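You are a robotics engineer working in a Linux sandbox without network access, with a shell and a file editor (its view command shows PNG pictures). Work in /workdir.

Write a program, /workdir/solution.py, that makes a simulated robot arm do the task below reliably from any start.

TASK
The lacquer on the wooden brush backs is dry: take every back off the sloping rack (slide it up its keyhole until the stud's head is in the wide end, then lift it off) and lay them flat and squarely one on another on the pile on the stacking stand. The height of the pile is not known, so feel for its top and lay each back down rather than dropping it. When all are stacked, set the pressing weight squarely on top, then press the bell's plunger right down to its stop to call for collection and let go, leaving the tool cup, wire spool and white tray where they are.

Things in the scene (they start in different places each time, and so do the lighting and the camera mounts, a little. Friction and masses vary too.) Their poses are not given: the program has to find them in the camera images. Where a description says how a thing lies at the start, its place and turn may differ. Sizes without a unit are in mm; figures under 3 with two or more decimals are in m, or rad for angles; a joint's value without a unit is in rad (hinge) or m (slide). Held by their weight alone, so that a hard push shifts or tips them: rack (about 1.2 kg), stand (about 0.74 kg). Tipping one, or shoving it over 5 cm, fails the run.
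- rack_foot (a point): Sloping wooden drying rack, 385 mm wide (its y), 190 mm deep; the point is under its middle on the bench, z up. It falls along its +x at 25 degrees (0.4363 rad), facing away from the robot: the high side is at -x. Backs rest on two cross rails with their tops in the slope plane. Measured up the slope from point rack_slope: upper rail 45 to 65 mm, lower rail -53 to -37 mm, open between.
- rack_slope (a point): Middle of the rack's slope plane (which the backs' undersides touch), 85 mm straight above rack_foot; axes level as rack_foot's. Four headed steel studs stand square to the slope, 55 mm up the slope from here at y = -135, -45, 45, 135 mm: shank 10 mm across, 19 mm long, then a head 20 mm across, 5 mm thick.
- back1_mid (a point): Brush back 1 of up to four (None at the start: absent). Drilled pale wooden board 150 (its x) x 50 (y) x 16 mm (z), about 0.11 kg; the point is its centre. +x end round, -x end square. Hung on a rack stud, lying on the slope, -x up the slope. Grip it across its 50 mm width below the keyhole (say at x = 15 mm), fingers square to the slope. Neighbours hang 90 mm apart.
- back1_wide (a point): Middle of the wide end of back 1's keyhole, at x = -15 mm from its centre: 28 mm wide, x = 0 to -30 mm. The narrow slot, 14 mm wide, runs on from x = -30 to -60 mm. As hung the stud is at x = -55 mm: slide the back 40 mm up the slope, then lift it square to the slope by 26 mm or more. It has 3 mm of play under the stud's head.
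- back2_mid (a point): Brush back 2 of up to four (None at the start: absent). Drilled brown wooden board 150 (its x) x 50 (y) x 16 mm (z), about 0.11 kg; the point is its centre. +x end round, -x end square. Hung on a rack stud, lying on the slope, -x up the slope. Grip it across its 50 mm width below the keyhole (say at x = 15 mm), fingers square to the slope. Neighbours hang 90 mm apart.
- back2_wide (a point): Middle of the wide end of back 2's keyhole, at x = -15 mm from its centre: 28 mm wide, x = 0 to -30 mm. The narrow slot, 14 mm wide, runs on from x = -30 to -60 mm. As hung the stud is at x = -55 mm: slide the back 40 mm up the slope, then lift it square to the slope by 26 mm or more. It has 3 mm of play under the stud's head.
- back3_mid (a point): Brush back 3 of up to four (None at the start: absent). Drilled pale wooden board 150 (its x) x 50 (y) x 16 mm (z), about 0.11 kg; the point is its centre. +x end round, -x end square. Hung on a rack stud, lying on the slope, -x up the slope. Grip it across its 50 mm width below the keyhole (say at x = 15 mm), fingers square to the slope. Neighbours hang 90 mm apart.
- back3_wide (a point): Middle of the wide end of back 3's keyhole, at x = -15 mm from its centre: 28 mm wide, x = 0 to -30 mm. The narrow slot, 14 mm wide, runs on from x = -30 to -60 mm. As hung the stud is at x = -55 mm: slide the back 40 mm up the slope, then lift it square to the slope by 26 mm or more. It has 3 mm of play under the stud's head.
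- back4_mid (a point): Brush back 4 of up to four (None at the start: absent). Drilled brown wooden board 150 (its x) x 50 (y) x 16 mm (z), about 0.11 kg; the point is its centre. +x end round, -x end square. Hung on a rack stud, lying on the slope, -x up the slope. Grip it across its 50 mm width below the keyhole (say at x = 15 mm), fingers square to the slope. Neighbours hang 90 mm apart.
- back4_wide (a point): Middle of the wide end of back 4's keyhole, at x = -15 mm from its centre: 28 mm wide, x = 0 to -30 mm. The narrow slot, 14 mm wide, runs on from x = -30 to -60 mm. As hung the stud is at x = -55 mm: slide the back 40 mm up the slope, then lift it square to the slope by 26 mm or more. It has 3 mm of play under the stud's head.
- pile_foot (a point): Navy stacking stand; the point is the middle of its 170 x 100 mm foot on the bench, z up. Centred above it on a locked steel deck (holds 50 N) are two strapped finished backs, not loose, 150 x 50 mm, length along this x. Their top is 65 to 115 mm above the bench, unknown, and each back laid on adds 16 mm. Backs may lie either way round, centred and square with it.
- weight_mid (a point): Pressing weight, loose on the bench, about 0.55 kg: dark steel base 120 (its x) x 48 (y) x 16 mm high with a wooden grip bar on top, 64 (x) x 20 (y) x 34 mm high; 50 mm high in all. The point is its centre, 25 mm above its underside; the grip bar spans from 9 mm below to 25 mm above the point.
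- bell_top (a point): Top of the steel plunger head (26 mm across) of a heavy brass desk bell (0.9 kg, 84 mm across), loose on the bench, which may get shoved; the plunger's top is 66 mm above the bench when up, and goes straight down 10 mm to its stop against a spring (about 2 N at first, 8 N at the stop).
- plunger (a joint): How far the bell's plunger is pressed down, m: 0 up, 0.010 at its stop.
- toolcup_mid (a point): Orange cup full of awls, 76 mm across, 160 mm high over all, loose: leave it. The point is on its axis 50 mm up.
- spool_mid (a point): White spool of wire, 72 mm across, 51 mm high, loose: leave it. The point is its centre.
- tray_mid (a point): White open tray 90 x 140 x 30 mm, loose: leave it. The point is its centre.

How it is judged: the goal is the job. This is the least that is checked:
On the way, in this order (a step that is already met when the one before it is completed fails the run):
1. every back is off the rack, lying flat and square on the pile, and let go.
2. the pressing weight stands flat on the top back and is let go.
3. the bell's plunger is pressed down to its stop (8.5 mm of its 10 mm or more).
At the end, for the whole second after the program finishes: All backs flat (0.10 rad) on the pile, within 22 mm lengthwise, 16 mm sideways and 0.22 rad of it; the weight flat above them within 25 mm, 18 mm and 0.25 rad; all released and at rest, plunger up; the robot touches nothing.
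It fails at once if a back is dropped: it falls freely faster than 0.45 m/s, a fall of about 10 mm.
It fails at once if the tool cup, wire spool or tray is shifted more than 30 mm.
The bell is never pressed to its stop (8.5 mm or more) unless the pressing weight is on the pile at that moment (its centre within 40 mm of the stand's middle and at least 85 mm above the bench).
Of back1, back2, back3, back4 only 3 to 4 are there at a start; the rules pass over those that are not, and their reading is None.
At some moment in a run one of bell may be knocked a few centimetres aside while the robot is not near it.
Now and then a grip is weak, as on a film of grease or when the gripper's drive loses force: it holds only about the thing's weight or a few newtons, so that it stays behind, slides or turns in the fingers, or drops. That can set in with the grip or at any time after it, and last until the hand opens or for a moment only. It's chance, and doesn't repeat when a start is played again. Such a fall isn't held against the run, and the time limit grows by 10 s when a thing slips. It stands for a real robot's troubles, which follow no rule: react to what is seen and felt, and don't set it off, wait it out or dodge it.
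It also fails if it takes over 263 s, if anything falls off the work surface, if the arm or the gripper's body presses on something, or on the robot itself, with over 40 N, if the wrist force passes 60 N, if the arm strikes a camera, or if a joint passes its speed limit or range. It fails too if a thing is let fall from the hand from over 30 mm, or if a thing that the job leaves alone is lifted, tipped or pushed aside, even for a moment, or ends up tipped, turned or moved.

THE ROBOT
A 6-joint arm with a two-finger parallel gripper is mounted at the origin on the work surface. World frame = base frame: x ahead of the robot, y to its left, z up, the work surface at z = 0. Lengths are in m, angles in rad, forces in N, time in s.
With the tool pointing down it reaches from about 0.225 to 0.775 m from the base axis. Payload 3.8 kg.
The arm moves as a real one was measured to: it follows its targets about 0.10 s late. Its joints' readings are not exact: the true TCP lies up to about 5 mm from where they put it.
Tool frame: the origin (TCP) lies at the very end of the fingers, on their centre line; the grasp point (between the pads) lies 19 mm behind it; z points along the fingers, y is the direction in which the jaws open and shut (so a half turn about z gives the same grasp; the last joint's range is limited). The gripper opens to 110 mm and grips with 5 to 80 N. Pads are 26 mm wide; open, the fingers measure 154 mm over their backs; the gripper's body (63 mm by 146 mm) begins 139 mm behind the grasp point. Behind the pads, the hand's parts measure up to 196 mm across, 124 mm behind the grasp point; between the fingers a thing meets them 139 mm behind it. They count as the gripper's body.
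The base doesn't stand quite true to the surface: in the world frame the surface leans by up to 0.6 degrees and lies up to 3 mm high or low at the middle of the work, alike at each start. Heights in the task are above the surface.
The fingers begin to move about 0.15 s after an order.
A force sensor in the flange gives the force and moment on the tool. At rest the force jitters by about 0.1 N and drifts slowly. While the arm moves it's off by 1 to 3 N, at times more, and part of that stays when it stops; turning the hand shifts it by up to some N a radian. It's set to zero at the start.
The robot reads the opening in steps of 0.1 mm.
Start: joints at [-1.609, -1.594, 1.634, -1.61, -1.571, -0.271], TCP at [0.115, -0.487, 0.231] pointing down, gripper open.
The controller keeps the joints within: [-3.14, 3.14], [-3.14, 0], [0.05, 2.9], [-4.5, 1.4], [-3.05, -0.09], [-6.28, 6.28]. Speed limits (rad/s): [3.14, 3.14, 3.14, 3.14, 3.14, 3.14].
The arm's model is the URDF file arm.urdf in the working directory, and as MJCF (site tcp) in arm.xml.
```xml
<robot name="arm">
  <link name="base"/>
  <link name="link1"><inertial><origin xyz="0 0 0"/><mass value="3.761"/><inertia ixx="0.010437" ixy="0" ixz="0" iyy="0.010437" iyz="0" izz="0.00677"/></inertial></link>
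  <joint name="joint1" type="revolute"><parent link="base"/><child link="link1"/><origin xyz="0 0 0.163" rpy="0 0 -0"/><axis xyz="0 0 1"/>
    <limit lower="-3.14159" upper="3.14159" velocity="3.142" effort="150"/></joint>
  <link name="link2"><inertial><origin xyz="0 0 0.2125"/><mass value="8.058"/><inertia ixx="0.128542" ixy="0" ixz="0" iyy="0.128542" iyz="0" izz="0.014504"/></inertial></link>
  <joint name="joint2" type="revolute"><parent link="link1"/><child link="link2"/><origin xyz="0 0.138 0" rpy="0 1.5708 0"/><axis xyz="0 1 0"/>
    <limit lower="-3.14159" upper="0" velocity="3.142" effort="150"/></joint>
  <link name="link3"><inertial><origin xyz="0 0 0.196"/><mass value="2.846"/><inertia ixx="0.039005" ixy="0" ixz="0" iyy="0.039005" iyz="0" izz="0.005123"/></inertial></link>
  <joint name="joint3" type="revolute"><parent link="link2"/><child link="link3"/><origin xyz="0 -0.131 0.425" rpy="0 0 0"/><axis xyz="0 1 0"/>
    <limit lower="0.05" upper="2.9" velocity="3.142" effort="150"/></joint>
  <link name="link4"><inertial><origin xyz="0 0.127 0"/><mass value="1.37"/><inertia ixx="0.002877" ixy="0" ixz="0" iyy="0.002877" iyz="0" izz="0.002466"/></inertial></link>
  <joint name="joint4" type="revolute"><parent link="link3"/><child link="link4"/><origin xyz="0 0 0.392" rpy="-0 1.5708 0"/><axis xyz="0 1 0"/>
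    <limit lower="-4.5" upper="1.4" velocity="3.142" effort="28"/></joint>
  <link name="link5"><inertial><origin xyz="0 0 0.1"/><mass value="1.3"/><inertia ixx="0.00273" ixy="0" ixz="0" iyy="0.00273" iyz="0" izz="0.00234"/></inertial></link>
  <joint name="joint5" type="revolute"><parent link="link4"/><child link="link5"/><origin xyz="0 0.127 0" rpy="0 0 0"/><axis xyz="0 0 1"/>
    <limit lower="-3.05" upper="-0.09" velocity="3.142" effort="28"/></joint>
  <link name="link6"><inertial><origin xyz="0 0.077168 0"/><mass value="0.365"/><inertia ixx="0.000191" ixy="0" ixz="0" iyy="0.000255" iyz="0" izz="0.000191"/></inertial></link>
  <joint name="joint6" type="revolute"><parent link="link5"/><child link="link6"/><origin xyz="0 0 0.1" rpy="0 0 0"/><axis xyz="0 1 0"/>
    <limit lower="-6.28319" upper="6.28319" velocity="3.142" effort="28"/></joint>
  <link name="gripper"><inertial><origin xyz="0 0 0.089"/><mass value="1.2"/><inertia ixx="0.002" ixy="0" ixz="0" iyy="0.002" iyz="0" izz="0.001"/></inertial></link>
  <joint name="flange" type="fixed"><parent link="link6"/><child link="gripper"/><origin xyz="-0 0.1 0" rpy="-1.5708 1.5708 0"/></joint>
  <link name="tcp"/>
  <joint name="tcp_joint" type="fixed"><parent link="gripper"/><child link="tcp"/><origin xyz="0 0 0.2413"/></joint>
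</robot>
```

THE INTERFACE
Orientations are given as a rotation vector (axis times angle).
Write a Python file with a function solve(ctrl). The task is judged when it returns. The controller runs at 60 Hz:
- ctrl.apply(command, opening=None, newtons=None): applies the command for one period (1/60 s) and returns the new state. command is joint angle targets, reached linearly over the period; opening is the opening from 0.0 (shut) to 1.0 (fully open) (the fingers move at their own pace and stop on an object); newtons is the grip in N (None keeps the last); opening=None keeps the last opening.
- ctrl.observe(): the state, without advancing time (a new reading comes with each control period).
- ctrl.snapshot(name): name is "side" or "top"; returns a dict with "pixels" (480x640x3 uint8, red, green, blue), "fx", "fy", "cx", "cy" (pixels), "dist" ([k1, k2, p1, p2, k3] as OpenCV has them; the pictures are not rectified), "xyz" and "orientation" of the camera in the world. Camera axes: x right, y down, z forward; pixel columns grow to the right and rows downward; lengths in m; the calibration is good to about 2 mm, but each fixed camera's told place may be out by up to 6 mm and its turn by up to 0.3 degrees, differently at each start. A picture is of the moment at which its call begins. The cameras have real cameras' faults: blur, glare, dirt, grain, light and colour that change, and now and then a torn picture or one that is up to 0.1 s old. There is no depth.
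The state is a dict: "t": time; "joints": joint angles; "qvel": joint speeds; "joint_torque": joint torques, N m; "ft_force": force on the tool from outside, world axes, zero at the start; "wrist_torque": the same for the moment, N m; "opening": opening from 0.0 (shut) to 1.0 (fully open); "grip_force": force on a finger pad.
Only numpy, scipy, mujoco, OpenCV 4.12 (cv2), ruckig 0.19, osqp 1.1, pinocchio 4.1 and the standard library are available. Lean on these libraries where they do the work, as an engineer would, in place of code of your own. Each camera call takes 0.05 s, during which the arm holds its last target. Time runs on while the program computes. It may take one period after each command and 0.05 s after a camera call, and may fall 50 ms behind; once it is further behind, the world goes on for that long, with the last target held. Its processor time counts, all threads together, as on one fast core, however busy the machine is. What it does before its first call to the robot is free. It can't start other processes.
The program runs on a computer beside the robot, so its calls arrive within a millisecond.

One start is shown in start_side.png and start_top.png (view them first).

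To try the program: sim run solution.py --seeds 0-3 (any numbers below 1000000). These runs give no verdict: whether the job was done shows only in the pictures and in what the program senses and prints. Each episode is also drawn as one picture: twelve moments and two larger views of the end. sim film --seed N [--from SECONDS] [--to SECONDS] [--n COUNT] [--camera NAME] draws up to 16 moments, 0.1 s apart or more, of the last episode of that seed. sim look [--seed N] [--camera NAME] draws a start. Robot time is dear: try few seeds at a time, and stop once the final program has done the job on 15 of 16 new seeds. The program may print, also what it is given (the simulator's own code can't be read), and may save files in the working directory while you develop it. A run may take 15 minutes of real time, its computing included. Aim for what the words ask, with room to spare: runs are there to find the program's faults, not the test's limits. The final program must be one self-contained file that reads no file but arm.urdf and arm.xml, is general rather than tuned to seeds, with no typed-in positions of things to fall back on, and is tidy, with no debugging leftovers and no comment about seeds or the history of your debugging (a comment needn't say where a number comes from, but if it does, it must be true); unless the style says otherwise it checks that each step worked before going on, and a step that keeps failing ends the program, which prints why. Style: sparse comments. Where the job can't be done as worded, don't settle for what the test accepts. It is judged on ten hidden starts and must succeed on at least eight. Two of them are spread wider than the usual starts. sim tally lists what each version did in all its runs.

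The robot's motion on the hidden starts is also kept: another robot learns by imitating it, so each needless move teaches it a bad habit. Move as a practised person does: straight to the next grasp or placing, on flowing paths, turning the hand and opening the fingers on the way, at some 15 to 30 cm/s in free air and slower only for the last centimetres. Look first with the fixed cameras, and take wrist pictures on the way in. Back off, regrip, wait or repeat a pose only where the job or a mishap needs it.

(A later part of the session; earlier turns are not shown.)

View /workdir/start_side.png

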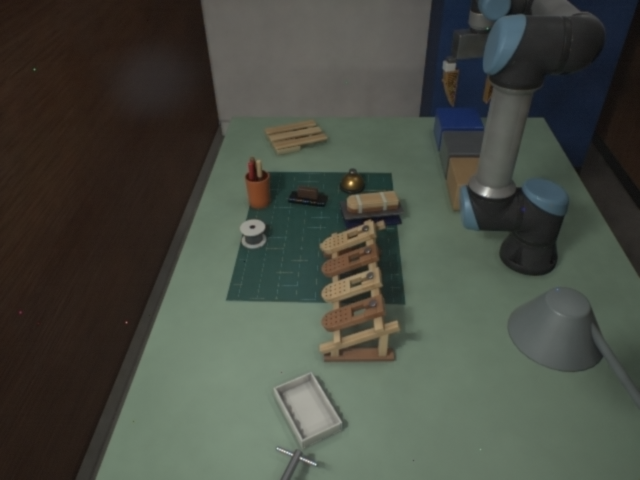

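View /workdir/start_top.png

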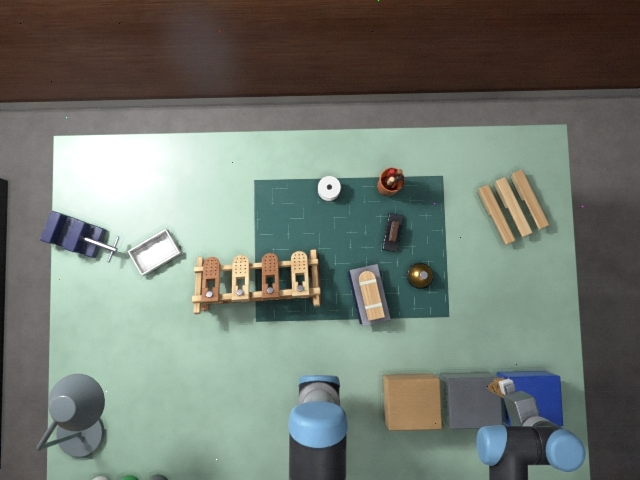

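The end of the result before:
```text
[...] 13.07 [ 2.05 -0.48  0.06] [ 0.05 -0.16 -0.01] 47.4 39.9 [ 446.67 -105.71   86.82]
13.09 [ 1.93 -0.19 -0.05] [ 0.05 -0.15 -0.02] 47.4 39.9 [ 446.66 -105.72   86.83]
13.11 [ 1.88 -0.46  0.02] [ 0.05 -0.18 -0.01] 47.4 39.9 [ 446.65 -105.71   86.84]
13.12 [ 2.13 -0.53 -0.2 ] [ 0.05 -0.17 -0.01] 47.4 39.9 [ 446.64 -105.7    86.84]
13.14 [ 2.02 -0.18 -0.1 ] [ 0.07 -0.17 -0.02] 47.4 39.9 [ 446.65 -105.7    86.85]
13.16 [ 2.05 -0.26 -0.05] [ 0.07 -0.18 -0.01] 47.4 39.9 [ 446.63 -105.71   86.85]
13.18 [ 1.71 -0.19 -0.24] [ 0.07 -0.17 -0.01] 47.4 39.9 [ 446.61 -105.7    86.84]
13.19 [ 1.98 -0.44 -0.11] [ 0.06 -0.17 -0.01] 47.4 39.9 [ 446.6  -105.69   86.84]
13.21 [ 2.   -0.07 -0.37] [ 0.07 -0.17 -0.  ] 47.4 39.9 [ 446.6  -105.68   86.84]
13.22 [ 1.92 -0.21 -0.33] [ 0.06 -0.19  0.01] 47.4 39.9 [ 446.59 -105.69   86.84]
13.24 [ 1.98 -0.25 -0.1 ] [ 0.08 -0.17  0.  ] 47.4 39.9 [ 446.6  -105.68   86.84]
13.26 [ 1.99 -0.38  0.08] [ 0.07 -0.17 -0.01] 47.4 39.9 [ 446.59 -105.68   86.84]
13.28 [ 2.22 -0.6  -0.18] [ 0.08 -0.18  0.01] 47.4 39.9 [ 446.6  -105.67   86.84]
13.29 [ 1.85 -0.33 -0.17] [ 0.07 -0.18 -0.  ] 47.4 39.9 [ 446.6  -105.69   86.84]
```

```bash
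cd /workdir; python3 - <<'E'
v=open('dev/vision.py').read()
v=v.replace("from scipy.ndimage import gaussian_filter1d\n","")
v=v.replace('import cv2\n','from itertools import product\n\nimport cv2\n',1)
v=v.replace('''DT = 1 / 60
''','''DT = 1 / 60

FAST, NEAR, SLOW, CREEP = 0.28, 0.14, 0.03, 0.01
TURN_SPEED = 1.3
GRIP_X, TIP_Z = 0.009, 0.0035  # fingertips on a back: near its balance point, above its underside
OVER_RACK, OVER_CUP, OVER_ALL = 0.165, 0.18, 0.26
TRIES = 5
''')
v=v.replace('''    """A step cannot be done."""
''','''    """The job cannot go on."""


class Mishap(Exception):
    """A step went wrong and can be tried again after a fresh look."""
''')
v=v.replace('''def unit(v):''','''def at_height(T, z):
    return moved(T, (z - T[2, 3]) * UP)


def least_turn(start, options):
    return min(options, key=lambda T: np.linalg.norm(turn_between(start, T)))


def unit(v):''')
v=v.replace('''+ 1e-12)


# ----''','''+ 1e-12)


HALF_TURN, DOWN = pose(yaw=np.pi), pose(pitch=np.pi)


# ----''',1)
s=open('dev/scene.py').read()
s=''.join(l for l in s.splitlines(True) if '# DEV' not in l)
s=s[:s.index('    def find_on_bench')]
s=s.replace("T @ pose(yaw=np.pi)","T @ HALF_TURN")
s=s.replace('''        self.slots = []
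        self.laid = 0
''','''        self.first_views = []
        self.slots = []  # studs whose backs hang untouched
        self.laid = 0
''')
s=s.replace("views = self.look(3)","views = self.first_views = self.look(3)")
s=s.replace('''        return RACK.boxes_at(self.rack) + PILE.boxes_at(self.pile) + stack.boxes_at(self.pile)
''','''        backs = [box for slot in self.slots for box in BACK.boxes_at(self.hung(slot))]
        return RACK.boxes_at(self.rack) + backs + PILE.boxes_at(self.pile) + stack.boxes_at(self.pile)
''').replace("block(BACK_CORE, 0, self.laid","block(BACK_CORE, -BACK_THICK, self.laid")
s+='''    def find_weight(self, views, screens=()):
        guesses = candidates(WEIGHT, views[0], 0, 0.02, np.arange(0, np.pi, 0.16), 3, self.open_bench())
        if self.laid:
            guesses += [self.pile_top() @ pose(x, y) for x, y in product((-0.015, 0, 0.015), (-0.01, 0, 0.01))]
        score, self.weight = best_fit(WEIGHT, guesses, views, PLANAR, self.screens() + list(screens))
        print("weight %.2f" % score, self.weight[:3, 3].round(3))  # DEV
        if score < SEEN:
            raise Failure("cannot see the weight standing upright")

    def find_bell(self, views, screens=()):
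        """Whether the bell is seen; once known, it is sought within a knock of where it was."""
        allowed = self.open_bench() if self.bell is None else within(self.bell, 0.11)
        guesses = candidates(BELL, views[0], 0, 0.012, [0.0], 4, allowed)
        score, T = best_fit(BELL, guesses, views, SLIDING, self.screens() + list(screens))
        print("bell %.2f" % score, T[:3, 3].round(3))  # DEV
        if score > SEEN:
            self.bell = T
        return score > SEEN

    def is_square(self, T):
        """Whether a back or the weight lies well on the top of the pile."""
        E = relative(self.pile_top(), T)
        print("   square?", (E[:3, 3] * 1000).round(1), round(E[1, 0], 3))  # DEV
        return np.all(np.abs(E[:3, 3]) < (0.014, 0.009, 0.007)) and abs(E[1, 0]) < 0.12 and E[2, 2] > 0.99

    def stud_through(self, T):
        """The slot whose stud is in the keyhole of a back at T, if any."""
        for slot in range(4):
            x, y, z = transform(relative(T, self.hung(slot)), [STUD_X, 0, 0])
            if -0.065 < x < 0.003 and abs(y) < 0.014 and -0.018 < z < 0.008:
                return slot
        return None

    def find_back(self, views, screens):
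        """The pose of a back that has left its place: on its stud, on the pile or fallen."""
        self.rack = fit(rack_shape(self.slots), self.rack, views, PLANAR, screens)
        screens = self.screens() + screens
        seats = [self.hung(slot) @ pose(x) for slot in range(4) if slot not in self.slots
                 for x in np.arange(-0.048, 0.001, 0.012)]
        seats += [self.pile_top() @ pose(x, yaw=yaw) for x, yaw in product((-0.02, 0, 0.02), (0, np.pi))]
        score, T = best_fit(BACK, seats, views, PLANAR, screens)
        print("back seat %.2f" % score, T[:3, 3].round(3))  # DEV
        if score < 0.3:
            raise Failure("cannot find the back that slipped")
        return T
'''
v=v.replace('''def best_fit(''','''def within(T, radius):
    return lambda points: np.linalg.norm(points[:, :2] - T[:2, 3], axis=1) < radius


def best_fit(''').replace("key=lambda pair: pair[0])","key=lambda pair: pair[0],\n               default=(0.0, None))")
a=open('dev/arm.py').read()
a=a[:a.index('    def path(')]
a=a.replace("STROKE, 20.0\n","STROKE, 20.0\n        self.held = None  # width of the thing in the hand\n        self.zero = np.zeros(3)  # force reading just before the last touch\n")
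a+='''    def boxes(self, T=None):
        """Rough boxes round the arm and hand, as they are or with the tool at T."""
        tool = self.forward(self.joints if T is None else self.inverse(T))
        boxes = hand_shape(self.width).boxes_at(tool)
        for name, centre, half in LINK_BOXES:
            body, B = self.data.body(name), np.eye(4)
            B[:3, :3], B[:3, 3] = body.xmat.reshape(3, 3), body.xpos
            boxes.append((B @ pose(*centre), np.array(half)))
        return boxes

    def path(self, legs, blend):
        """A pose and the count of legs done for each period, with ends and corners smoothed."""
        start = last = self.target
        times, knots = [0.0], [np.zeros(6)]
        for T, speed in legs:
            span = max(np.linalg.norm(T[:3, 3] - last[:3, 3]) / speed,
                       np.linalg.norm(turn_between(last, T)) / TURN_SPEED, DT)
            times.append(times[-1] + span)
            knots.append(np.r_[T[:3, 3] - start[:3, 3], turn_between(start, T)])
            last = T
        window = np.hanning(round(blend / DT) + 2)[1:-1]
        t = np.arange(2 - len(window), times[-1] / DT + len(window)) * DT
        track = [np.convolve(np.interp(t, times, column), window / window.sum(), "valid")
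                 for column in np.c_[knots, np.arange(len(knots))].T]
        return ((moved(start, row[:3], row[3:6]), min(int(row[6]), len(legs) - 1)) for row in np.transpose(track))

    def halt(self):
        self.tick(self.actual())
        self.wait(0.15)

    def move(self, *legs, blend=0.35):
        """Flow along (pose, speed) legs. True on arriving, False if stopped by a touch."""
        pace = 0.0
        for _ in range(40):
            for T, done in self.path(legs, blend):
                step = T[:3, 3] - self.target[:3, 3]
                pace = max(0.93 * pace, np.linalg.norm(step) / DT)
                self.tick(T)
                if self.held and self.gap() < self.held - 0.007:
                    for share in np.linspace(1, 0, 10):
                        self.tick(moved(self.target, share * step))
                    self.held = None
                    raise Mishap("it slipped out of the fingers")
                self.zero = self.reading("ft_force", 10, 8)
                if np.linalg.norm(self.reading("ft_force", 1) - self.zero) > 3.5 + 35 * pace:
                    break
            else:
                return True
            # A real touch still presses at rest; sensor noise does not.
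            self.halt()
            print("   jolt t=%.2f pace %.3f" % (self.states[-1]["t"], pace), (self.reading("ft_force") - self.zero).round(1))  # DEV
            if np.linalg.norm(self.reading("ft_force") - self.zero) > 3.0:
                return False
            legs = legs[done:]
        raise Failure("the force reading will not settle")

    def press(self, T, speed, newtons):
        """Go down towards T until the hand bears down this hard. Whether it came to that."""
        for step, _ in self.path([(T, speed)], 0.15):
            if (self.reading("ft_force", 2) - self.zero)[2] > newtons:
                self.halt()
                return True
            self.tick(step)
        return False

    def grip(self, width, newtons):
        """Close on a thing. Returns how far off centre it lay, from which finger met it, and when."""
        self.newtons, first = 10.0, len(self.states)
        for _ in range(round(1.5 / DT)):
            self.width = max(self.width - 0.07 * DT, width - 0.012)
            self.tick()
            if self.gap() < width + 0.003 and self.states[-1]["grip_force"] > 5 or self.gap() < width - 0.007:
                break
        closing = self.states[first + 8:]
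        self.width, self.newtons = width - 0.012, newtons
        self.wait(0.1)
        if abs(self.gap() - width) > 0.006:
            raise Mishap(f"the fingers closed to {self.gap() * 1000:.0f} mm")
        self.held = width
        moments = np.array([s["wrist_torque"] for s in closing]) @ self.target[:3, 0]
        moments -= np.median(moments[:5])
        for state, moment, following in zip(closing, moments, moments[1:]):
            if abs(moment) > 0.05 and following * np.sign(moment) > 0.03:
                return -np.sign(moment) * max(state["opening"] * STROKE - width, 0) / 2 * self.target[:3, 1]
        return np.zeros(3)

    def release(self, width):
        self.held, self.width = None, width
        self.wait(0.27)
'''
a=a.replace('''class Arm:''','''LINK_BOXES = (("link2", (0, 0, 0.21), (0.06, 0.07, 0.28)), ("link3", (0, 0, 0.2), (0.045, 0.055, 0.25)),
              ("link4", (0, 0.11, 0), (0.045, 0.065, 0.06)), ("link6", (0, 0.045, 0), (0.045, 0.11, 0.045)))


def hand_shape(width):
    """The hand in the tool frame, each wedge of a finger as a stack of blocks."""
    shape = Shape().prism(rectangle(-0.032, 0.032, -0.085, 0.085), -0.24, -0.143)
    for side, (z0, z1, thick) in product((-1, 1), ((-0.015, 0, 0.01), (-0.04, -0.015, 0.022), (-0.143, -0.04, 0.043))):
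        shape.prism(rectangle(-0.013, 0.013, *sorted((side * width / 2, side * (width / 2 + thick)))), z0, z1)
    return shape


class Arm:''')
j='''

# ---------------------------------------------------------------- the job

class Job:
    def __init__(self, ctrl):
        self.arm = Arm(ctrl)
        self.scene = Scene(ctrl)
        self.bias = np.zeros(3)  # where the arm feels things, less where the cameras see them
        self.rail_felt = False
        self.pile_error = None  # the same for the height of the pile, once felt

    def aim(self, T):
        return moved(T, self.bias)

    def run(self):
        self.scene.survey()
        for number in range(1, len(self.scene.slots) + 1):
            self.attempt(f"back {number}", self.stack_back)
        self.attempt("weight", self.set_weight)
        self.attempt("bell", self.ring_bell)

    def attempt(self, name, step):
        for tries in range(TRIES):
            try:
                step(again=tries > 0)
                print(f"{name}: done")
                print("   t=%.1f" % self.arm.states[-1]["t"])  # DEV
                return
            except Mishap as mishap:
                print(f"{name}: {mishap}")
                print("   t=%.1f" % self.arm.states[-1]["t"], self.arm.target[:3, 3].round(3))  # DEV
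        raise Failure(f"{name} went wrong {TRIES} times")

    def over(self, goal, height, start=None, drop=0.03):
        """Legs up to `height`, across, and on to the goal's own axis, `drop` short of it."""
        start = self.arm.target if start is None else start
        entry = goal @ pose(z=-drop)
        legs = [(at_height(start, height), FAST)] if start[2, 3] < height else []
        if entry[2, 3] < height:
            legs.append((at_height(entry, height), FAST))
        return legs + [(entry, FAST)]

    def look_at(self, points, count):
        """Views in which the top camera sees the points; the arm stands aside only if it must."""
        arm, eye = self.arm, self.scene.first_views[0].eye
        if hidden(points, eye, arm.boxes()).any():
            here = arm.target
            level = pose(yaw=heading(here @ DOWN)) @ DOWN
            spots = [moved(level, [r * np.cos(a), r * np.sin(a), OVER_ALL])
                     for r, a in product((0.33, 0.4, 0.47, 0.54, 0.61), np.arange(-1.3, 0.65, 0.12))]
            spots.sort(key=lambda T: np.linalg.norm(T[:3, 3] - here[:3, 3]) + np.linalg.norm(T[:3, 3] - points.mean(0)))
            spot = min(spots, key=lambda T: hidden(points, eye, arm.boxes(T)).sum())
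            clear = here @ pose(z=-0.04)
            if not arm.move((clear, NEAR), (at_height(clear, max(clear[2, 3], self.safe_height())), FAST), (spot, FAST)):
                raise Mishap("bumped into something while standing aside")
            arm.wait(0.2)
        return self.scene.look(count), arm.boxes()

    def safe_height(self):
        return max(OVER_CUP, self.scene.pile_top()[2, 3] + WEIGHT_HEIGHT + 0.015)

    def reach(self, grasp, width, height):
        arm = self.arm
        arm.width = width
        if not arm.move(*self.over(grasp, height, drop=0.05), (grasp @ pose(z=-0.02), NEAR), (grasp, 2 * SLOW)):
            raise Mishap("the fingers met something on the way in")

    def feel_rail(self, grasp, height):
        """Come in by way of the lower rail, whose top is level with the backs' undersides."""
        arm, normal = self.arm, -grasp[:3, 2]
        along = self.scene.hung(0)[:3, 0]
        rail = moved(grasp, (LOWER_RAIL_X - 0.005 - relative(self.aim(self.scene.hung(0)), grasp)[0, 3]) * along - TIP_Z * normal)
        arm.width = 0.08
        if arm.move(*self.over(rail, height, drop=0.05), (rail @ pose(z=-0.022), NEAR),
                    (rail @ pose(z=-0.007), 2 * SLOW), (rail @ pose(z=0.012), 2 * CREEP)):
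            raise Mishap("the fingers did not find the rail")
        error = (arm.target - rail)[:3, 3] @ normal
        print("   rail %.1f" % (error * 1e3))  # DEV
        if error > 0.011:
            raise Mishap("the fingers met something above the rail")
        self.bias += error * normal
        self.rail_felt = True
        if not arm.move((moved(arm.target, TIP_Z * normal), SLOW), (moved(grasp, error * normal), NEAR), blend=0.2):
            raise Mishap("the fingers met something beside the back")

    def unhook(self, back, slot, height):
        """Grip a back on its stud. Returns the tool's pose on it and the legs that take it off."""
        arm, seat = self.arm, self.scene.hung(slot)
        held = pose(GRIP_X, 0, TIP_Z) @ DOWN
        held = relative(back, least_turn(arm.target, [back @ held, back @ held @ HALF_TURN]))
        if self.rail_felt:
            self.reach(self.aim(back @ held), 0.074, height)
        else:
            self.feel_rail(self.aim(back @ held), height)
        self.bias += arm.grip(BACK_WIDTH, 20.0)
        print("   bias", (self.bias * 1e3).round(1))  # DEV
        slid = self.aim(seat @ pose(STUD_X - WIDE_X, 0, 0.0005) @ held)
        return held, [(self.aim(back @ held), SLOW), (slid, 0.07), (slid @ pose(z=-0.009), SLOW),
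                      (slid @ pose(z=-0.038), 0.1)]

    def pick_up(self, back, height):
        raise Failure("loose")

    def lay(self, held, legs, height):
        """Carry the thing in the hand to the pile and lower it until the pile bears it."""
        arm, scene = self.arm, self.scene
        top = moved(self.aim(scene.pile_top()), (self.pile_error or 0.0) * UP)
        goal = least_turn(legs[-1][0], [top @ held, top @ HALF_TURN @ held])
        if self.pile_error is None:
            above, near, below = max(0.122 - scene.pile[2, 3], 0.016), 0.006, scene.pile[2, 3] - 0.055
        else:
            above, near, below = 0.016, 0.004, 0.008
        height = max(height + held[2, 3], goal[2, 3] + above + 0.02)
        start, lifted = arm.target, legs[-1][0]
        carry = [(at_height(lifted, max(height, lifted[2, 3])), FAST), (at_height(goal, height), FAST)]
        floor = moved(goal, -below * UP)
        descent = [(moved(goal, above * UP), NEAR), (moved(goal, near * UP), SLOW), (floor, CREEP)]
        touched = not arm.move(*legs, *carry, *descent)
        for _ in range(TRIES):
            if np.linalg.norm((arm.target - goal)[:2, 3]) < 0.003:
                break
            rise = -relative(start, arm.target)[2, 3]
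            if rise < 0.026 and np.linalg.norm((arm.target - start)[:3, 3]) < 0.06:
                arm.move((arm.target @ pose(z=rise), SLOW))
                arm.release(arm.held + 0.022)
                raise Mishap("it caught as it was lifted")
            height += 0.025
            touched = not arm.move((at_height(arm.target, height), NEAR), (at_height(goal, height), NEAR), *descent)
        else:
            raise Failure("the way to the pile is blocked")
        if (arm.target - goal)[2, 3] > near:
            # Met early: it may have turned in the fingers, so press it flat.
            touched = arm.press(floor, CREEP, 14.0)
        error = (arm.target - goal)[2, 3]
        print("   lay err %.1f" % (error * 1e3), touched)  # DEV
        arm.release(arm.held + 0.024)
        if not touched or abs(error) > 0.007:
            raise Mishap("the pile was not felt at the height expected")
        self.pile_error = (self.pile_error or 0.0) + error
        return scene.pile_top() @ relative(top, goal) @ np.linalg.inv(held)

    def check_laid(self, shape, T, views):
        side, screens = views[1:], self.scene.screens() + self.arm.boxes()
        score, T = best_fit(shape, [T @ pose(x) for x in (-0.012, 0, 0.012)], side, PLANAR, screens)
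        print("   laid %.2f" % score)  # DEV
        if score < SEEN or not self.scene.is_square(T):
            raise Mishap("it does not look square on the pile")

    def stack_back(self, again):
        scene = self.scene
        if again:
            points = np.r_[transform(scene.rack, patch((-0.15, 0, 0.15), np.linspace(-0.25, 0.2, 5), 0.05)),
                           transform(scene.pile, patch((-0.12, 0, 0.12), (-0.1, 0, 0.1), 0))]
            back = scene.find_back(*self.look_at(points, 3))
        else:
            back = scene.hung(scene.slots.pop(0))
        if not (again and scene.is_square(back)):
            height = self.safe_height() if again else max(OVER_RACK, scene.pile_top()[2, 3] + 0.025)
            slot = scene.stud_through(back)
            held, legs = self.pick_up(back, height) if slot is None else self.unhook(back, slot, height)
            laid = self.lay(held, legs, OVER_CUP if slot is None else OVER_RACK)
            self.check_laid(BACK, laid, scene.look())
        scene.laid += 1

    def set_weight(self, again):
        arm, scene = self.arm, self.scene
        if again:
            around = patch((-0.08, 0, 0.08), (-0.08, 0, 0.08), 0.03)
            scene.find_weight(*self.look_at(np.r_[transform(scene.weight, around), transform(scene.pile, around)], 3))
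            if scene.is_square(scene.weight):
                return
        grasp = scene.weight @ pose(z=0.023) @ DOWN
        grasp = least_turn(arm.target, [grasp, grasp @ HALF_TURN])
        self.reach(self.aim(grasp), 0.048, self.safe_height() if again else max(OVER_CUP, scene.pile_top()[2, 3] + 0.025))
        off = arm.grip(BAR_WIDTH, 40.0)
        print("   woff", (off * 1e3).round(1))  # DEV
        laid = self.lay(relative(scene.weight, grasp), [(moved(arm.target, 0.02 * UP), 0.1)], OVER_CUP)
        self.check_laid(WEIGHT, laid, scene.look())

    def ring_bell(self, again):
        arm, scene = self.arm, self.scene
        reach = 0.1 if again else 0.035
        views, screens = self.look_at(transform(scene.bell, patch((-reach, 0, reach), (-reach, 0, reach), 0.03)), 1 + 2 * again)
        if not scene.find_bell(views, screens + WEIGHT.boxes_at(scene.pile_top())):
            raise Mishap("it is not in sight")
        head = self.aim(scene.bell)[:3, 3] + BELL_HEIGHT * UP
        top = pose(*head, yaw=heading(arm.target @ DOWN)) @ DOWN
        arm.pinch_above = self.safe_height() - 0.012
        if not arm.move(*self.over(top, self.safe_height()), (moved(top, 0.006 * UP), NEAR)):
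            raise Mishap("the fingers met something on the way in")
        arm.zero = arm.reading("ft_force", 6)
        first = len(arm.states)
        stopped = arm.press(moved(top, -(BELL_TRAVEL + 0.009) * UP), 2 * CREEP, 14.0)
        depth = (top - arm.target)[2, 3]
        spring = [s["ft_force"][2] - arm.zero[2] for s in arm.states[first:]
                  if 0.003 < (arm.forward(s["joints"]) - arm.target)[2, 3] < 0.007]
        print("   bell depth %.1f spring %.1f" % (depth * 1e3, np.mean(spring)))  # DEV
        arm.move((moved(top, 0.04 * UP), NEAR))
        if not (stopped and depth > 0.004 and np.mean(spring) > 2.5):
            raise Mishap("the plunger's spring and stop were not felt")


def solve(ctrl):
    try:
        Job(ctrl).run()
    except Failure as failure:
        print(f"Stopped: {failure}")
'''
a=a.replace('''        self.states.append(self.ctrl''','''        if self.target[2, 3] > self.pinch_above:
            self.width, self.pinch_above = 0.004, np.inf
        self.states.append(self.ctrl''').replace("        self.held = None  # width","        self.pinch_above = np.inf  # height at which to shut the fingers in passing\n        self.held = None  # width")
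# only forces that oppose the motion count as a touch
a=a.replace('''                if np.linalg.norm(self.reading("ft_force", 1) - self.zero) > 3.5 + 35 * pace:
''','''                course = unit((T - self.actual())[:3, 3])
                if (self.zero - self.reading("ft_force", 1)) @ course > 3.5 + 35 * pace + self.load * max(course[2], 0):
''').replace('''if np.linalg.norm(self.reading("ft_force") - self.zero) > 3.0:''','''if (self.zero - self.reading("ft_force")) @ course > 3.0:''').replace("        self.zero = np.zeros(3)","        self.load = 0.0  # and its weight\n        self.zero = np.zeros(3)")
a=a.replace("def grip(self, width, newtons):","def grip(self, width, newtons, load):").replace("self.held = width\n","self.held, self.load = width, load\n")
j=j.replace("grip(BACK_WIDTH, 20.0)","grip(BACK_WIDTH, 20.0, 1.5)").replace("grip(BAR_WIDTH, 40.0)","grip(BAR_WIDTH, 40.0, 7.0)")
open('dev/sol.py','w').write(v+s+a+j)
E
cat > dev/wrap.py <<'E'

import pickle as _p
_solve=solve
def solve(ctrl):
    job=Job(ctrl); looks=[]
    class C:
        def snapshot(s,n):
            x=ctrl.snapshot(n); looks[-1]['shots'].append(x); return x
    job.scene.ctrl=C(); _look=job.scene.look
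    def look(count=1):
        sc=job.scene
        looks.append(dict(shots=[],t=job.arm.states[-1]['t'],boxes=job.arm.boxes(),scene={k:(v.copy() if hasattr(v,'copy') else v) for k,v in vars(sc).items() if k in('shifts','rack','pile','weight','bell','slots','laid')}))
        return _look(count)
    job.scene.look=look
    if 'hook' in globals(): hook(job)
    try: job.run()
    except Failure as f: print('Stopped:',f)
    finally:
        for s in job.arm.states: s['T']=job.arm.forward(s['joints'])
        name='/workdir/runs/%06d.pkl'%(abs(looks[0]['shots'][0]['xyz'][0])*1e7%1e6)
        _p.dump((job.arm.states,[],looks),open(name,'wb')); print('FILE',name)
E
mkdir -p runs; cat > dev/go.sh <<'E'
#!/bin/bash
cd /workdir; cat dev/sol.py dev/wrap.py $2 > dev/try.py; sim run dev/try.py --seeds $1 > dev/log; grep -v FILE dev/log
awk -v t="$3" '/^seed [0-9]+:/{s=$2; sub(":","",s)} /FILE/{print "mv",$2,"runs/r" s t ".pkl"}' dev/log | sh
E
chmod +x dev/go.sh; time dev/go.sh 8-9
```

```text
seed 8: ran (28.57 s, 0.75 s of it while the program computed)
  peaks (forces smoothed over 0.04 s; joint_speed as a share of its limit): {'wrist_N': 7.37, 'joint_speed': 0.48}
  printed:
    weight 0.45 [ 0.518 -0.405  0.   ]
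    bell 0.55 [ 0.327 -0.338  0.   ]
       jolt t=4.98 pace 0.020 [1.2 0.6 3.4]
       rail 2.6
       bias [0.5 5.4 2.4]
       jolt t=10.95 pace 0.010 [ 0.6 -0.4  1.6]
       jolt t=11.37 pace 0.009 [-0.5  0.6  0. ]
       jolt t=11.78 pace 0.009 [ 0.3 -0.3  0. ]
       jolt t=12.20 pace 0.009 [-0.4 -0.2 -0.1]
       jolt t=12.62 pace 0.009 [ 0.1 -0.1  0.1]
       jolt t=13.03 pace 0.009 [ 0.1  0.3 -0.2]
       jolt t=13.45 pace 0.009 [ 0.3 -0.3 -0.1]
       jolt t=13.87 pace 0.009 [-0.3  0.4  0.2]
       jolt t=14.28 pace 0.009 [ 0.1 -0.1 -0.3]
       jolt t=14.70 pace 0.009 [0.1 0.1 0. ]
       jolt t=15.12 pace 0.009 [-0.1 -0.3 -0.2]
       jolt t=15.53 pace 0.009 [-0.1  0.1  0. ]
       jolt t=15.95 pace 0.009 [ 0.3 -0.   0.4]
       jolt t=16.37 pace 0.009 [-0.4 -0.3  0.2]
       jolt t=16.78 pace 0.009 [-0.   0.1  0.1]
       jolt t=17.20 pace 0.009 [-0.1  0.3  0.1]
       jolt t=17.62 pace 0.009 [-0.2  0.  -0.1]
       jolt t=18.03 pace 0.009 [ 0.1 -0.1  0.1]
       jolt t=18.45 pace 0.009 [ 0.4  0.  -0.5]
       jolt t=18.87 pace 0.009 [-0.5  0.1  0. ]
       jolt t=19.28 pace 0.009 [-0.2 -0.1  0. ]
       jolt t=19.70 pace 0.009 [-0.2  0.2  0.1]
       jolt t=20.12 pace 0.009 [-0.4 -0.  -0.3]
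       jolt t=20.53 pace 0.009 [-0.1 -0.5  0.2]
       jolt t=20.95 pace 0.009 [0.1 0.2 0.2]
       jolt t=21.37 pace 0.009 [ 0.1 -0.1 -0.1]
       jolt t=21.80 pace 0.009 [ 0.  -0.1 -0. ]
       jolt t=22.22 pace 0.009 [-0.4 -0.2  0.3]
       jolt t=22.63 pace 0.009 [ 0.4  0.2 -0.1]
       jolt t=23.05 pace 0.009 [-0.3 -0.2  0.5]
       jolt t=23.48 pace 0.009 [ 0.3 -0.  -0.5]
       jolt t=23.90 pace 0.009 [-0.2  0.2  0.3]
       jolt t=24.32 pace 0.009 [ 0.1  0.1 -0.1]
       jolt t=24.73 pace 0.009 [ 0.2 -0.1  0. ]
       jolt t=25.15 pace 0.009 [ 0.2  0.3 -0.1]
       jolt t=25.57 pace 0.009 [-0.2  0.  -0.1]
       jolt t=26.00 pace 0.009 [0.1 0.1 0.1]
       jolt t=26.43 pace 0.009 [ 0.6 -0.   0. ]
       jolt t=26.85 pace 0.009 [-0.3  0.2 -0.3]
       jolt t=27.27 pace 0.009 [-0.1  0.1  0.2]
    Stopped: the force reading will not settle
seed 9: ran (5.18 s, 0.76 s of it while the program computed)
  peaks (forces smoothed over 0.04 s; joint_speed as a share of its limit): {'wrist_N': 6.5, 'joint_speed': 1.02}
  printed:
    weight 0.42 [ 0.539 -0.392  0.   ]
    bell 0.48 [ 0.366 -0.317  0.   ]
    Stopped: [ 0.702 -0.029  0.168] is out of reach
seed 8 drawn, picture: /workdir/pics/film_29_8.png
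seed 9 drawn, picture: /workdir/pics/film_29_9.png
2 run

real	0m27.882s
user	0m0.044s
sys	0m0.014s
```

```bash
cd /workdir; python3 dev/dump.py runs/r8.pkl 10.68 11.4; cat > dev/reach.py <<'E'
import sys,pickle;sys.path.insert(0,'dev')
from sol import *
from common import load
res=pickle.load(open('dev/res.pkl','rb'))
class C:
    def observe(s): return load(0)['state']
arm=Arm(C()); arm.joints=arm.inverse(pose(.4,-.2,.2)@DOWN);arm.joints=arm.inverse(pose(.5,.1,.2)@DOWN)
def el(T):
    try: return round(arm.inverse(T)[2],2)
    except Failure: return 0
for s in sorted(res,key=lambda s:res[s][0][0][0,3]):
    R=res[s][0][0]; o=[]
    for y in (STUD_Y[0],STUD_Y[3]):
        B=R@SLOPE_FRAME@pose(y=y); o.append([float(el(B@pose(x,0,z)@DOWN)) for x,z in((.009,.003),(.009,.03),(.04,.03),(-.031,.04))])
    print(s,R[:2,3].round(3),round(heading(R),2),o,res[s][0][1][:2,3].round(2))
E
python3 dev/reach.py
```

```text
10.68 [-8.7   2.    0.37] [ 0.02  0.   -0.12] 48.3 20.0 [ 582.51 -233.06   91.38]
10.70 [-8.63  1.97  0.76] [ 0.01  0.02 -0.12] 48.3 20.0 [ 582.51 -233.05   91.21]
10.72 [-8.86  1.55  0.7 ] [ 0.01  0.01 -0.11] 48.3 20.0 [ 582.52 -233.06   91.06]
10.73 [-8.85  1.7   0.78] [ 0.02  0.01 -0.12] 48.3 20.0 [ 582.52 -233.05   90.88]
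10.75 [-9.08  2.02  0.68] [ 0.01  0.02 -0.13] 48.3 20.0 [ 582.52 -233.05   90.73]
10.77 [-8.34  2.28 -2.44] [-0.1   0.23 -0.12] 48.3 20.0 [ 582.51 -233.05   90.54]
10.78 [-7.9   2.68 -4.86] [-0.1   0.44 -0.1 ] 48.3 20.1 [ 582.54 -233.07   90.44]
10.80 [-7.42  2.79 -6.29] [-0.14  0.49 -0.1 ] 48.3 20.0 [ 582.6  -233.12   90.42]
10.82 [-7.28  2.56 -6.7 ] [-0.16  0.5  -0.07] 48.3 20.0 [ 582.67 -233.16   90.41]
10.83 [-7.69  2.16 -5.18] [-0.11  0.42 -0.09] 48.3 20.0 [ 582.68 -233.17   90.45]
10.85 [-8.25  1.94 -3.03] [-0.03  0.21 -0.09] 48.3 20.0 [ 582.68 -233.16   90.49]
10.87 [-8.87  1.53 -1.8 ] [ 0.04  0.03 -0.09] 48.3 20.0 [ 582.67 -233.16   90.51]
10.88 [-9.13  1.57 -1.07] [ 0.07 -0.06 -0.11] 48.3 20.0 [ 582.67 -233.16   90.54]
10.90 [-9.43  1.63 -0.76] [ 0.1  -0.08 -0.11] 48.3 20.0 [ 582.65 -233.15   90.53]
10.92 [-9.37  1.63 -0.93] [ 0.08 -0.12 -0.11] 48.3 20.0 [ 582.65 -233.16   90.56]
10.93 [-9.21  1.66 -0.78] [ 0.09 -0.13 -0.12] 48.3 20.0 [ 582.64 -233.16   90.56]
10.95 [-9.51  1.46 -0.9 ] [ 0.1  -0.12 -0.12] 48.3 20.0 [ 582.64 -233.15   90.55]
10.97 [-9.35  1.3  -0.66] [ 0.1  -0.13 -0.12] 48.3 20.0 [ 582.63 -233.15   90.55]
10.98 [-9.4   1.56 -0.66] [ 0.1  -0.14 -0.13] 48.3 20.0 [ 582.63 -233.14   90.54]
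11.00 [-9.45  1.52 -0.84] [ 0.09 -0.13 -0.12] 48.3 20.0 [ 582.63 -233.14   90.54]
11.02 [-9.44  1.86 -0.92] [ 0.11 -0.13 -0.12] 48.3 20.0 [ 582.63 -233.15   90.55]
11.03 [-9.43  1.26 -0.99] [ 0.09 -0.14 -0.13] 48.3 20.0 [ 582.63 -233.15   90.55]
11.05 [-9.48  1.42 -1.07] [ 0.09 -0.12 -0.13] 48.3 20.0 [ 582.63 -233.15   90.56]
11.07 [-9.42  1.52 -0.77] [ 0.09 -0.12 -0.11] 48.3 20.0 [ 582.63 -233.14   90.54]
11.08 [-9.3   1.3  -0.98] [ 0.08 -0.1  -0.13] 48.3 20.0 [ 582.64 -233.14   90.55]
11.10 [-9.29  1.67 -1.22] [ 0.08 -0.06 -0.11] 48.3 20.0 [ 582.63 -233.15   90.54]
11.12 [-9.34  1.87 -1.62] [ 0.05 -0.01 -0.12] 48.3 20.0 [ 582.64 -233.15   90.53]
11.13 [-8.92  1.68 -2.13] [ 0.03  0.06 -0.12] 48.3 20.0 [ 582.65 -233.16   90.52]
11.15 [-8.53  2.2  -2.74] [-0.02  0.13 -0.12] 48.3 20.0 [ 582.64 -233.16   90.5 ]
11.17 [-8.36  2.26 -3.58] [-0.05  0.25 -0.11] 48.3 20.0 [ 582.65 -233.15   90.48]
11.18 [-7.64  2.24 -4.53] [-0.09  0.38 -0.12] 48.3 20.0 [ 582.65 -233.17   90.45]
11.20 [-7.18  2.63 -5.58] [-0.16  0.53 -0.13] 48.3 20.0 [ 582.66 -233.17   90.44]
11.22 [-7.28  2.8  -6.34] [-0.16  0.55 -0.12] 48.3 20.0 [ 582.67 -233.17   90.4 ]
11.23 [-7.08  2.78 -6.83] [-0.2   0.58 -0.09] 48.3 20.0 [ 582.7  -233.19   90.4 ]
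11.25 [-7.57  2.5  -5.11] [-0.11  0.46 -0.11] 48.3 20.0 [ 582.72 -233.2    90.44]
11.27 [-8.07  2.6  -2.73] [-0.05  0.27 -0.1 ] 48.3 20.0 [ 582.72 -233.2    90.48]
11.28 [-8.42  2.24 -2.05] [-0.02  0.17 -0.1 ] 48.3 20.0 [ 582.72 -233.2    90.51]
11.30 [-8.68  2.05 -1.33] [ 0.02  0.09 -0.11] 48.3 20.0 [ 582.71 -233.2    90.52]
11.32 [-8.91  1.94 -1.06] [ 0.01  0.06 -0.1 ] 48.3 20.0 [ 582.71 -233.2    90.54]
11.33 [-8.72  2.01 -1.07] [ 0.04  0.04 -0.11] 48.3 20.0 [ 582.71 -233.2    90.53]
11.35 [-8.74  2.03 -0.78] [ 0.03  0.05 -0.11] 48.3 20.0 [ 582.71 -233.2    90.53]
11.37 [-8.84  2.14 -0.79] [ 0.03  0.05 -0.11] 48.3 20.0 [ 582.71 -233.2    90.54]
11.38 [-8.94  1.96 -1.04] [ 0.03  0.03 -0.1 ] 48.3 20.0 [ 582.71 -233.22   90.55]
11.40 [-8.78  2.26 -0.81] [ 0.02  0.05 -0.11] 48.3 20.0 [ 582.71 -233.21   90.54]
3 [0.471 0.24 ] 0.03 [[1.5, 1.42, 1.34, 1.47], [1.18, 1.09, 1.0, 1.15]] [ 0.43 -0.1 ]
21 [0.486 0.199] -0.15 [[1.56, 1.48, 1.41, 1.53], [1.18, 1.09, 1.01, 1.15]] [ 0.45 -0.15]
11 [0.496 0.119] -0.15 [[1.53, 1.45, 1.38, 1.5], [1.26, 1.17, 1.09, 1.23]] [ 0.49 -0.22]
20 [0.497 0.117] 0.01 [[1.45, 1.37, 1.29, 1.43], [1.29, 1.21, 1.12, 1.27]] [ 0.45 -0.23]
6 [0.502 0.185] -0.04 [[1.46, 1.37, 1.3, 1.43], [1.16, 1.07, 0.98, 1.14]] [ 0.47 -0.15]
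0 [0.515 0.233] -0.18 [[1.47, 1.39, 1.32, 1.44], [1.0, 0.91, 0.81, 0.98]] [ 0.45 -0.1 ]
14 [0.526 0.061] 0.14 [[1.3, 1.21, 1.12, 1.28], [1.3, 1.22, 1.13, 1.28]] [ 0.48 -0.28]
18 [0.529 0.143] -0.15 [[1.42, 1.34, 1.26, 1.4], [1.1, 1.01, 0.91, 1.08]] [ 0.49 -0.2 ]
23 [0.536 0.236] -0.14 [[1.37, 1.29, 1.21, 1.35], [0.9, 0.79, 0.68, 0.88]] [ 0.48 -0.1 ]
17 [0.55  0.167] -0.04 [[1.28, 1.19, 1.1, 1.27], [0.99, 0.89, 0.77, 0.97]] [ 0.45 -0.17]
12 [0.551 0.259] -0.11 [[1.29, 1.2, 1.12, 1.27], [0.77, 0.64, 0.48, 0.74]] [ 0.5  -0.11]
7 [0.552 0.138] -0.09 [[1.31, 1.22, 1.13, 1.29], [1.02, 0.92, 0.81, 1.0]] [ 0.5 -0.2]
22 [0.558 0.238] 0.06 [[1.17, 1.07, 0.97, 1.16], [0.82, 0.7, 0.54, 0.81]] [ 0.51 -0.08]
4 [0.565 0.131] -0.15 [[1.29, 1.2, 1.11, 1.27], [0.96, 0.85, 0.73, 0.94]] [ 0.47 -0.2 ]
19 [0.571 0.189] -0.15 [[1.27, 1.18, 1.09, 1.25], [0.83, 0.7, 0.56, 0.8]] [ 0.54 -0.15]
10 [0.587 0.215] -0.13 [[1.18, 1.09, 0.99, 1.17], [0.67, 0.52, 0.3, 0.65]] [ 0.49 -0.1 ]
13 [0.6  0.22] -0.08 [[1.09, 0.99, 0.88, 1.08], [0.58, 0.39, 0.0, 0.56]] [ 0.53 -0.14]
5 [0.602 0.117] -0.07 [[1.09, 0.99, 0.88, 1.08], [0.81, 0.68, 0.52, 0.8]] [ 0.55 -0.25]
8 [0.607 0.118] 0.11 [[0.96, 0.85, 0.71, 0.95], [0.86, 0.74, 0.58, 0.85]] [ 0.57 -0.24]
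16 [0.616 0.12 ] -0.05 [[1.02, 0.91, 0.78, 1.01], [0.74, 0.59, 0.39, 0.72]] [ 0.55 -0.2 ]
1 [0.64  0.118] 0.17 [[0.74, 0.59, 0.37, 0.74], [0.71, 0.56, 0.32, 0.71]] [ 0.57 -0.25]
2 [0.645 0.134] -0.14 [[0.94, 0.83, 0.68, 0.93], [0.43, 0.08, 0.0, 0.42]] [ 0.6  -0.21]
15 [0.652 0.225] -0.16 [[0.9, 0.79, 0.64, 0.89], [0.0, 0.0, 0.0, 0.0]] [ 0.62 -0.13]
9 [0.656 0.118] 0.1 [[0.68, 0.52, 0.24, 0.68], [0.55, 0.34, 0.0, 0.55]] [ 0.6  -0.22]
```

```bash
cd /workdir; cat > dev/ed.py <<'E'
class Ed:
    def __init__(s,p='/workdir/dev/sol.py'): s.p=p; s.s=open(p).read()
    def rep(s,a,b):
        assert s.s.count(a)==1,(s.s.count(a),a); s.s=s.s.replace(a,b)
    def span(s,a,b,new):
        i=s.s.index(a); j=s.s.index(b,i); s.s=s.s[:i]+new+s.s[j:]
    def save(s): open(s.p,'w').write(s.s)
E
PYTHONPATH=dev python3 - <<'E'
from ed import Ed
e=Ed()
e.rep('''    def halt(self):
        self.tick(self.actual())
''','''    def halt(self):
        here = self.actual()
        self.tick(moved(here, 0.0001 * unit((self.target - here)[:3, 3])))
''')
e.rep("        pace = 0.0\n","        pace, last_stop = 0.0, np.eye(4)\n")
e.rep("# A real touch still presses at rest; sensor noise does not.","# Unlike sensor noise, a touch still presses at rest or comes again at the same place.")
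e.rep('''            if (self.zero - self.reading("ft_force")) @ course > 3.0:
                return False
            legs = legs[done:]
''','''            pressing = (self.zero - self.reading("ft_force")) @ course > 2.5 + self.load * max(course[2], 0)
            if pressing or np.linalg.norm((self.target - last_stop)[:3, 3]) < 0.0004:
                return False
            legs, last_stop = legs[done:], self.target
''')
e.rep('''    def actual(self):''','''    def at_ease(self, T):
        """Whether T can be reached with the elbow still well bent."""
        try:
            return self.inverse(T)[2] > 0.55
        except Failure:
            return False

    def eased(self, T):
        """T with the hand no more upright than its reach demands."""
        upright = Rotation.align_vectors(-UP, T[:3, 2])[0].as_rotvec()
        options = [moved(T, 0, share * upright) for share in np.linspace(0, 1, 6)]
        return next((option for option in options if self.at_ease(option)), options[-1])

    def actual(self):''')
e.rep('''            self.joints, self.target = self.inverse(T), T
''','''            joints = self.inverse(T)
            periods = int(np.abs(joints - self.joints).max() / (JOINT_SPEED * DT)) + 1
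            for between in np.linspace(self.joints, joints, periods + 1)[1:-1]:
                self.states.append(self.ctrl.apply(between))
            self.joints, self.target = joints, T
''')
e.rep("TURN_SPEED = 1.3","TURN_SPEED, JOINT_SPEED = 1.3, 2.4")
e.rep("legs.append((at_height(entry, height), FAST))","legs.append((self.arm.eased(at_height(entry, height)), FAST))")
e.span("    def over(","        entry = goal",'''    def over(self, goal, height, drop=0.03):
        """Legs up to `height`, across, and on to the goal's own axis, `drop` short of it."""
        start = self.arm.target
''')
e.rep("*self.over(grasp, height, drop=0.05), (grasp @ pose(z=-0.02), NEAR), (grasp, 2 * SLOW)","*self.over(grasp, height, 0.04), (grasp @ pose(z=-0.02), NEAR), (grasp, 2 * SLOW)")
e.span("    def feel_rail","        print(\"   rail",'''    def feel_rail(self, grasp, height):
        """Come in by way of the lower rail, whose top is level with the backs' undersides."""
        arm, slope = self.arm, self.aim(self.scene.rack @ SLOPE_FRAME)
        along, normal = slope[:3, 0], slope[:3, 2]
        rail = moved(grasp, (LOWER_RAIL_X - relative(slope, grasp)[0, 3]) * along - TIP_Z * normal)
        arm.width = 0.08
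        if arm.move(*self.over(rail, height, 0.035), (moved(rail, 0.022 * normal), NEAR),
                    (moved(rail, 0.008 * normal), 2 * SLOW), (moved(rail, -0.014 * normal), 2 * CREEP)):
            raise Mishap("the fingers did not find the rail")
        error = (arm.target - rail)[:3, 3] @ normal
''')
e.rep('''        held = pose(GRIP_X, 0, TIP_Z) @ DOWN
''','''        # Square to the slope is out of reach on a far rack; then the hand stays more upright.
        options = [hold_on_back(GRIP_X, lean) for lean in np.linspace(0, -SLOPE, 12)]
        held = next((H for H in options if arm.at_ease(back @ pose(0.01, 0, 0.035) @ H)), options[-1])
''')
e.rep("[(at_height(lifted, max(height, lifted[2, 3])), FAST),","[(arm.eased(at_height(lifted, max(height, lifted[2, 3]))), FAST),")
e.rep('''class Job:''','''def hold_on_back(x, lean):
    """The tool's pose on a back, leaning about the jaws' axis, with no pad below its underside."""
    return pose(x, 0, TIP_Z + 0.011 * abs(np.sin(lean)), pitch=lean) @ DOWN


class Job:''')
e.save()
E
dev/go.sh 8-9; dev/go.sh 15
```

```text
seed 8: ran (48.35 s, 1.42 s of it while the program computed)
  peaks (forces smoothed over 0.04 s; joint_speed as a share of its limit): {'wrist_N': 15.32, 'joint_speed': 0.37}
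  printed:
    weight 0.45 [ 0.518 -0.405  0.   ]
    bell 0.55 [ 0.327 -0.338  0.   ]
       jolt t=5.43 pace 0.020 [0.9 0.1 3.3]
       rail 2.7
       bias [0.6 5.4 2.4]
       jolt t=11.40 pace 0.010 [-0.   0.6  2. ]
       jolt t=11.83 pace 0.009 [-0.4 -0.1  1.2]
       lay err -1.4 True
       laid 0.41
       square? [-1.  -2.6  0. ] 0.027
    back 1: done
       t=12.1
       bias [0.6 5.4 2.4]
       jolt t=19.12 pace 0.010 [-0.4  0.2  3.2]
       lay err 0.5 True
       laid 0.48
       square? [-4.1 -3.1  0. ] 0.025
    back 2: done
       t=19.4
       bias [0.6 5.4 2.4]
       jolt t=26.85 pace 0.010 [-0.9  0.2  2.5]
       lay err 0.5 True
       laid 0.45
       square? [-3.6 -0.7  0. ] 0.028
    back 3: done
       t=27.1
       bias [0.6 5.4 2.4]
       jolt t=35.12 pace 0.010 [-0.  -0.1  3.3]
       lay err 0.5 True
       laid 0.47
       square? [-1.6 -2.3  0. ] 0.012
    back 4: done
       t=35.4
       woff [-0.6  3.1 -0. ]
       jolt t=41.47 pace 0.010 [-0.2  0.3  5.3]
       lay err -5.3 True
       laid 0.28
       square? [-0.2 -0.7  0. ] -0.033
    weight: done
       t=41.7
    bell 0.54 [ 0.348 -0.305  0.   ]
       bell depth 10.6 spring 7.0
    bell: done
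       t=47.0
seed 9: ran (58.68 s, 2.6 s of it while the program computed)
  peaks (forces smoothed over 0.04 s; joint_speed as a share of its limit): {'wrist_N': 19.99, 'joint_speed': 0.39}
  printed:
    weight 0.42 [ 0.539 -0.392  0.   ]
    bell 0.48 [ 0.366 -0.317  0.   ]
       jolt t=5.24 pace 0.020 [0.8 0.4 3.4]
       rail -0.8
       bias [ 0.1 -4.1 -0.7]
       jolt t=9.82 pace 0.011 [-0.1  0.   2.4]
       jolt t=10.24 pace 0.009 [-0.5  0.1  1.1]
       lay err 5.2 True
       laid 0.37
       square? [-3.3 -9.2  0. ] 0.012
    back 1: it does not look square on the pile
       t=10.5 [ 0.607 -0.221  0.115]
    back seat 0.30 [ 0.597 -0.223  0.106]
       square? [-2.1 -3.6  0. ] 0.069
    back 1: done
       t=12.4
       bias [ 0.3 -6.4 -0.7]
       jolt t=19.41 pace 0.010 [1.  0.1 1.5]
       jolt t=19.82 pace 0.009 [-0.7  0.2  0.2]
       lay err 0.5 True
       laid 0.40
       square? [-0.2 -9.3  0. ] 0.031
    back 2: it does not look square on the pile
       t=20.1 [ 0.608 -0.223  0.132]
    back seat 0.46 [ 0.598 -0.226  0.122]
       square? [-1.9 -7.   0. ] -0.005
    back 2: done
       t=22.0
       bias [ 0.3 -6.4 -0.7]
       jolt t=29.63 pace 0.010 [ 0.2 -0.6  2.5]
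       jolt t=30.05 pace 0.009 [-0.5  0.3  0.5]
       lay err 0.4 True
       laid 0.38
       square? [ 0.5 13.6  0. ] 0.043
    back 3: it does not look square on the pile
       t=30.3 [ 0.608 -0.223  0.148]
    back seat 0.36 [ 0.598 -0.224  0.138]
       square? [-1.4 -5.1  0. ] -0.007
    back 3: done
       t=32.1
       bias [ 0.4 -7.  -0.7]
       jolt t=40.49 pace 0.010 [-0.  -0.1  2.6]
       lay err 0.6 True
       laid 0.42
       square? [ 0.8 -9.8  0. ] 0.031
    back 4: it does not look square on the pile
       t=40.8 [ 0.608 -0.223  0.165]
    back seat 0.48 [ 0.599 -0.224  0.154]
       square? [-0.5 -5.9  0. ] -0.007
    back 4: done
       t=42.6
       woff [13.6  3.5  0. ]
       jolt t=50.38 pace 0.008 [-0.4  0.4  7. ]
       lay err -7.1 True
    weight: the pile was not felt at the height expected
       t=50.6 [ 0.599 -0.226  0.192]
    weight 0.46 [ 0.604 -0.22   0.17 ]
       square? [ 5.  -2.9  0. ] -0.002
    weight: done
       t=52.5
    bell 0.48 [ 0.335 -0.35   0.   ]
       bell depth 5.7 spring 6.3
    bell: done
       t=57.3
seed 8 drawn, picture: /workdir/pics/film_31_8.png
seed 9 drawn, picture: /workdir/pics/film_31_9.png
2 run
seed 15: ran (41.04 s, 1.04 s of it while the program computed)
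  peaks (forces smoothed over 0.04 s; joint_speed as a share of its limit): {'wrist_N': 20.27, 'joint_speed': 0.41}
  printed:
    weight 0.47 [ 0.397 -0.368  0.   ]
    bell 0.55 [ 0.527 -0.328  0.   ]
       jolt t=5.11 pace 0.020 [ 0.8 -0.4  4. ]
       rail 3.2
       bias [ 0.9 -3.1  2.9]
       jolt t=10.56 pace 0.010 [-0.1 -0.3  1.7]
       jolt t=10.97 pace 0.009 [-0.7  0.2  0.3]
       lay err -3.8 True
       laid 0.30
       square? [-2.3 -0.5  0. ] 0.018
    back 1: done
       t=11.2
       bias [ 0.7 -4.3  2.9]
       jolt t=17.99 pace 0.010 [-0.2  0.4  3. ]
       lay err 0.4 True
       laid 0.29
       square? [-1.  -1.1  0. ] -0.004
    back 2: done
       t=18.3
       bias [ 0.6 -4.8  2.9]
       jolt t=25.62 pace 0.010 [ 0.4 -0.7  2.3]
       jolt t=26.04 pace 0.009 [-0.8  0.3  0.4]
       lay err 0.3 True
       laid 0.34
       square? [ 0.7 -1.5  0. ] -0.003
    back 3: done
       t=26.3
       woff [1.6 5.2 0. ]
       jolt t=33.24 pace 0.010 [-0.2  0.4  6.5]
       lay err -3.0 True
       laid 0.07
    weight: it does not look square on the pile
       t=33.5 [ 0.618 -0.136  0.179]
    weight 0.35 [ 0.617 -0.133  0.159]
       square? [ 0.2 -1.   0. ] 0.006
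    weight: done
       t=35.5
    bell 0.54 [ 0.459 -0.34   0.   ]
       bell depth 8.8 spring 6.3
    bell: done
       t=39.7
seed 15 drawn, picture: /workdir/pics/film_32_15.png
1 run
```

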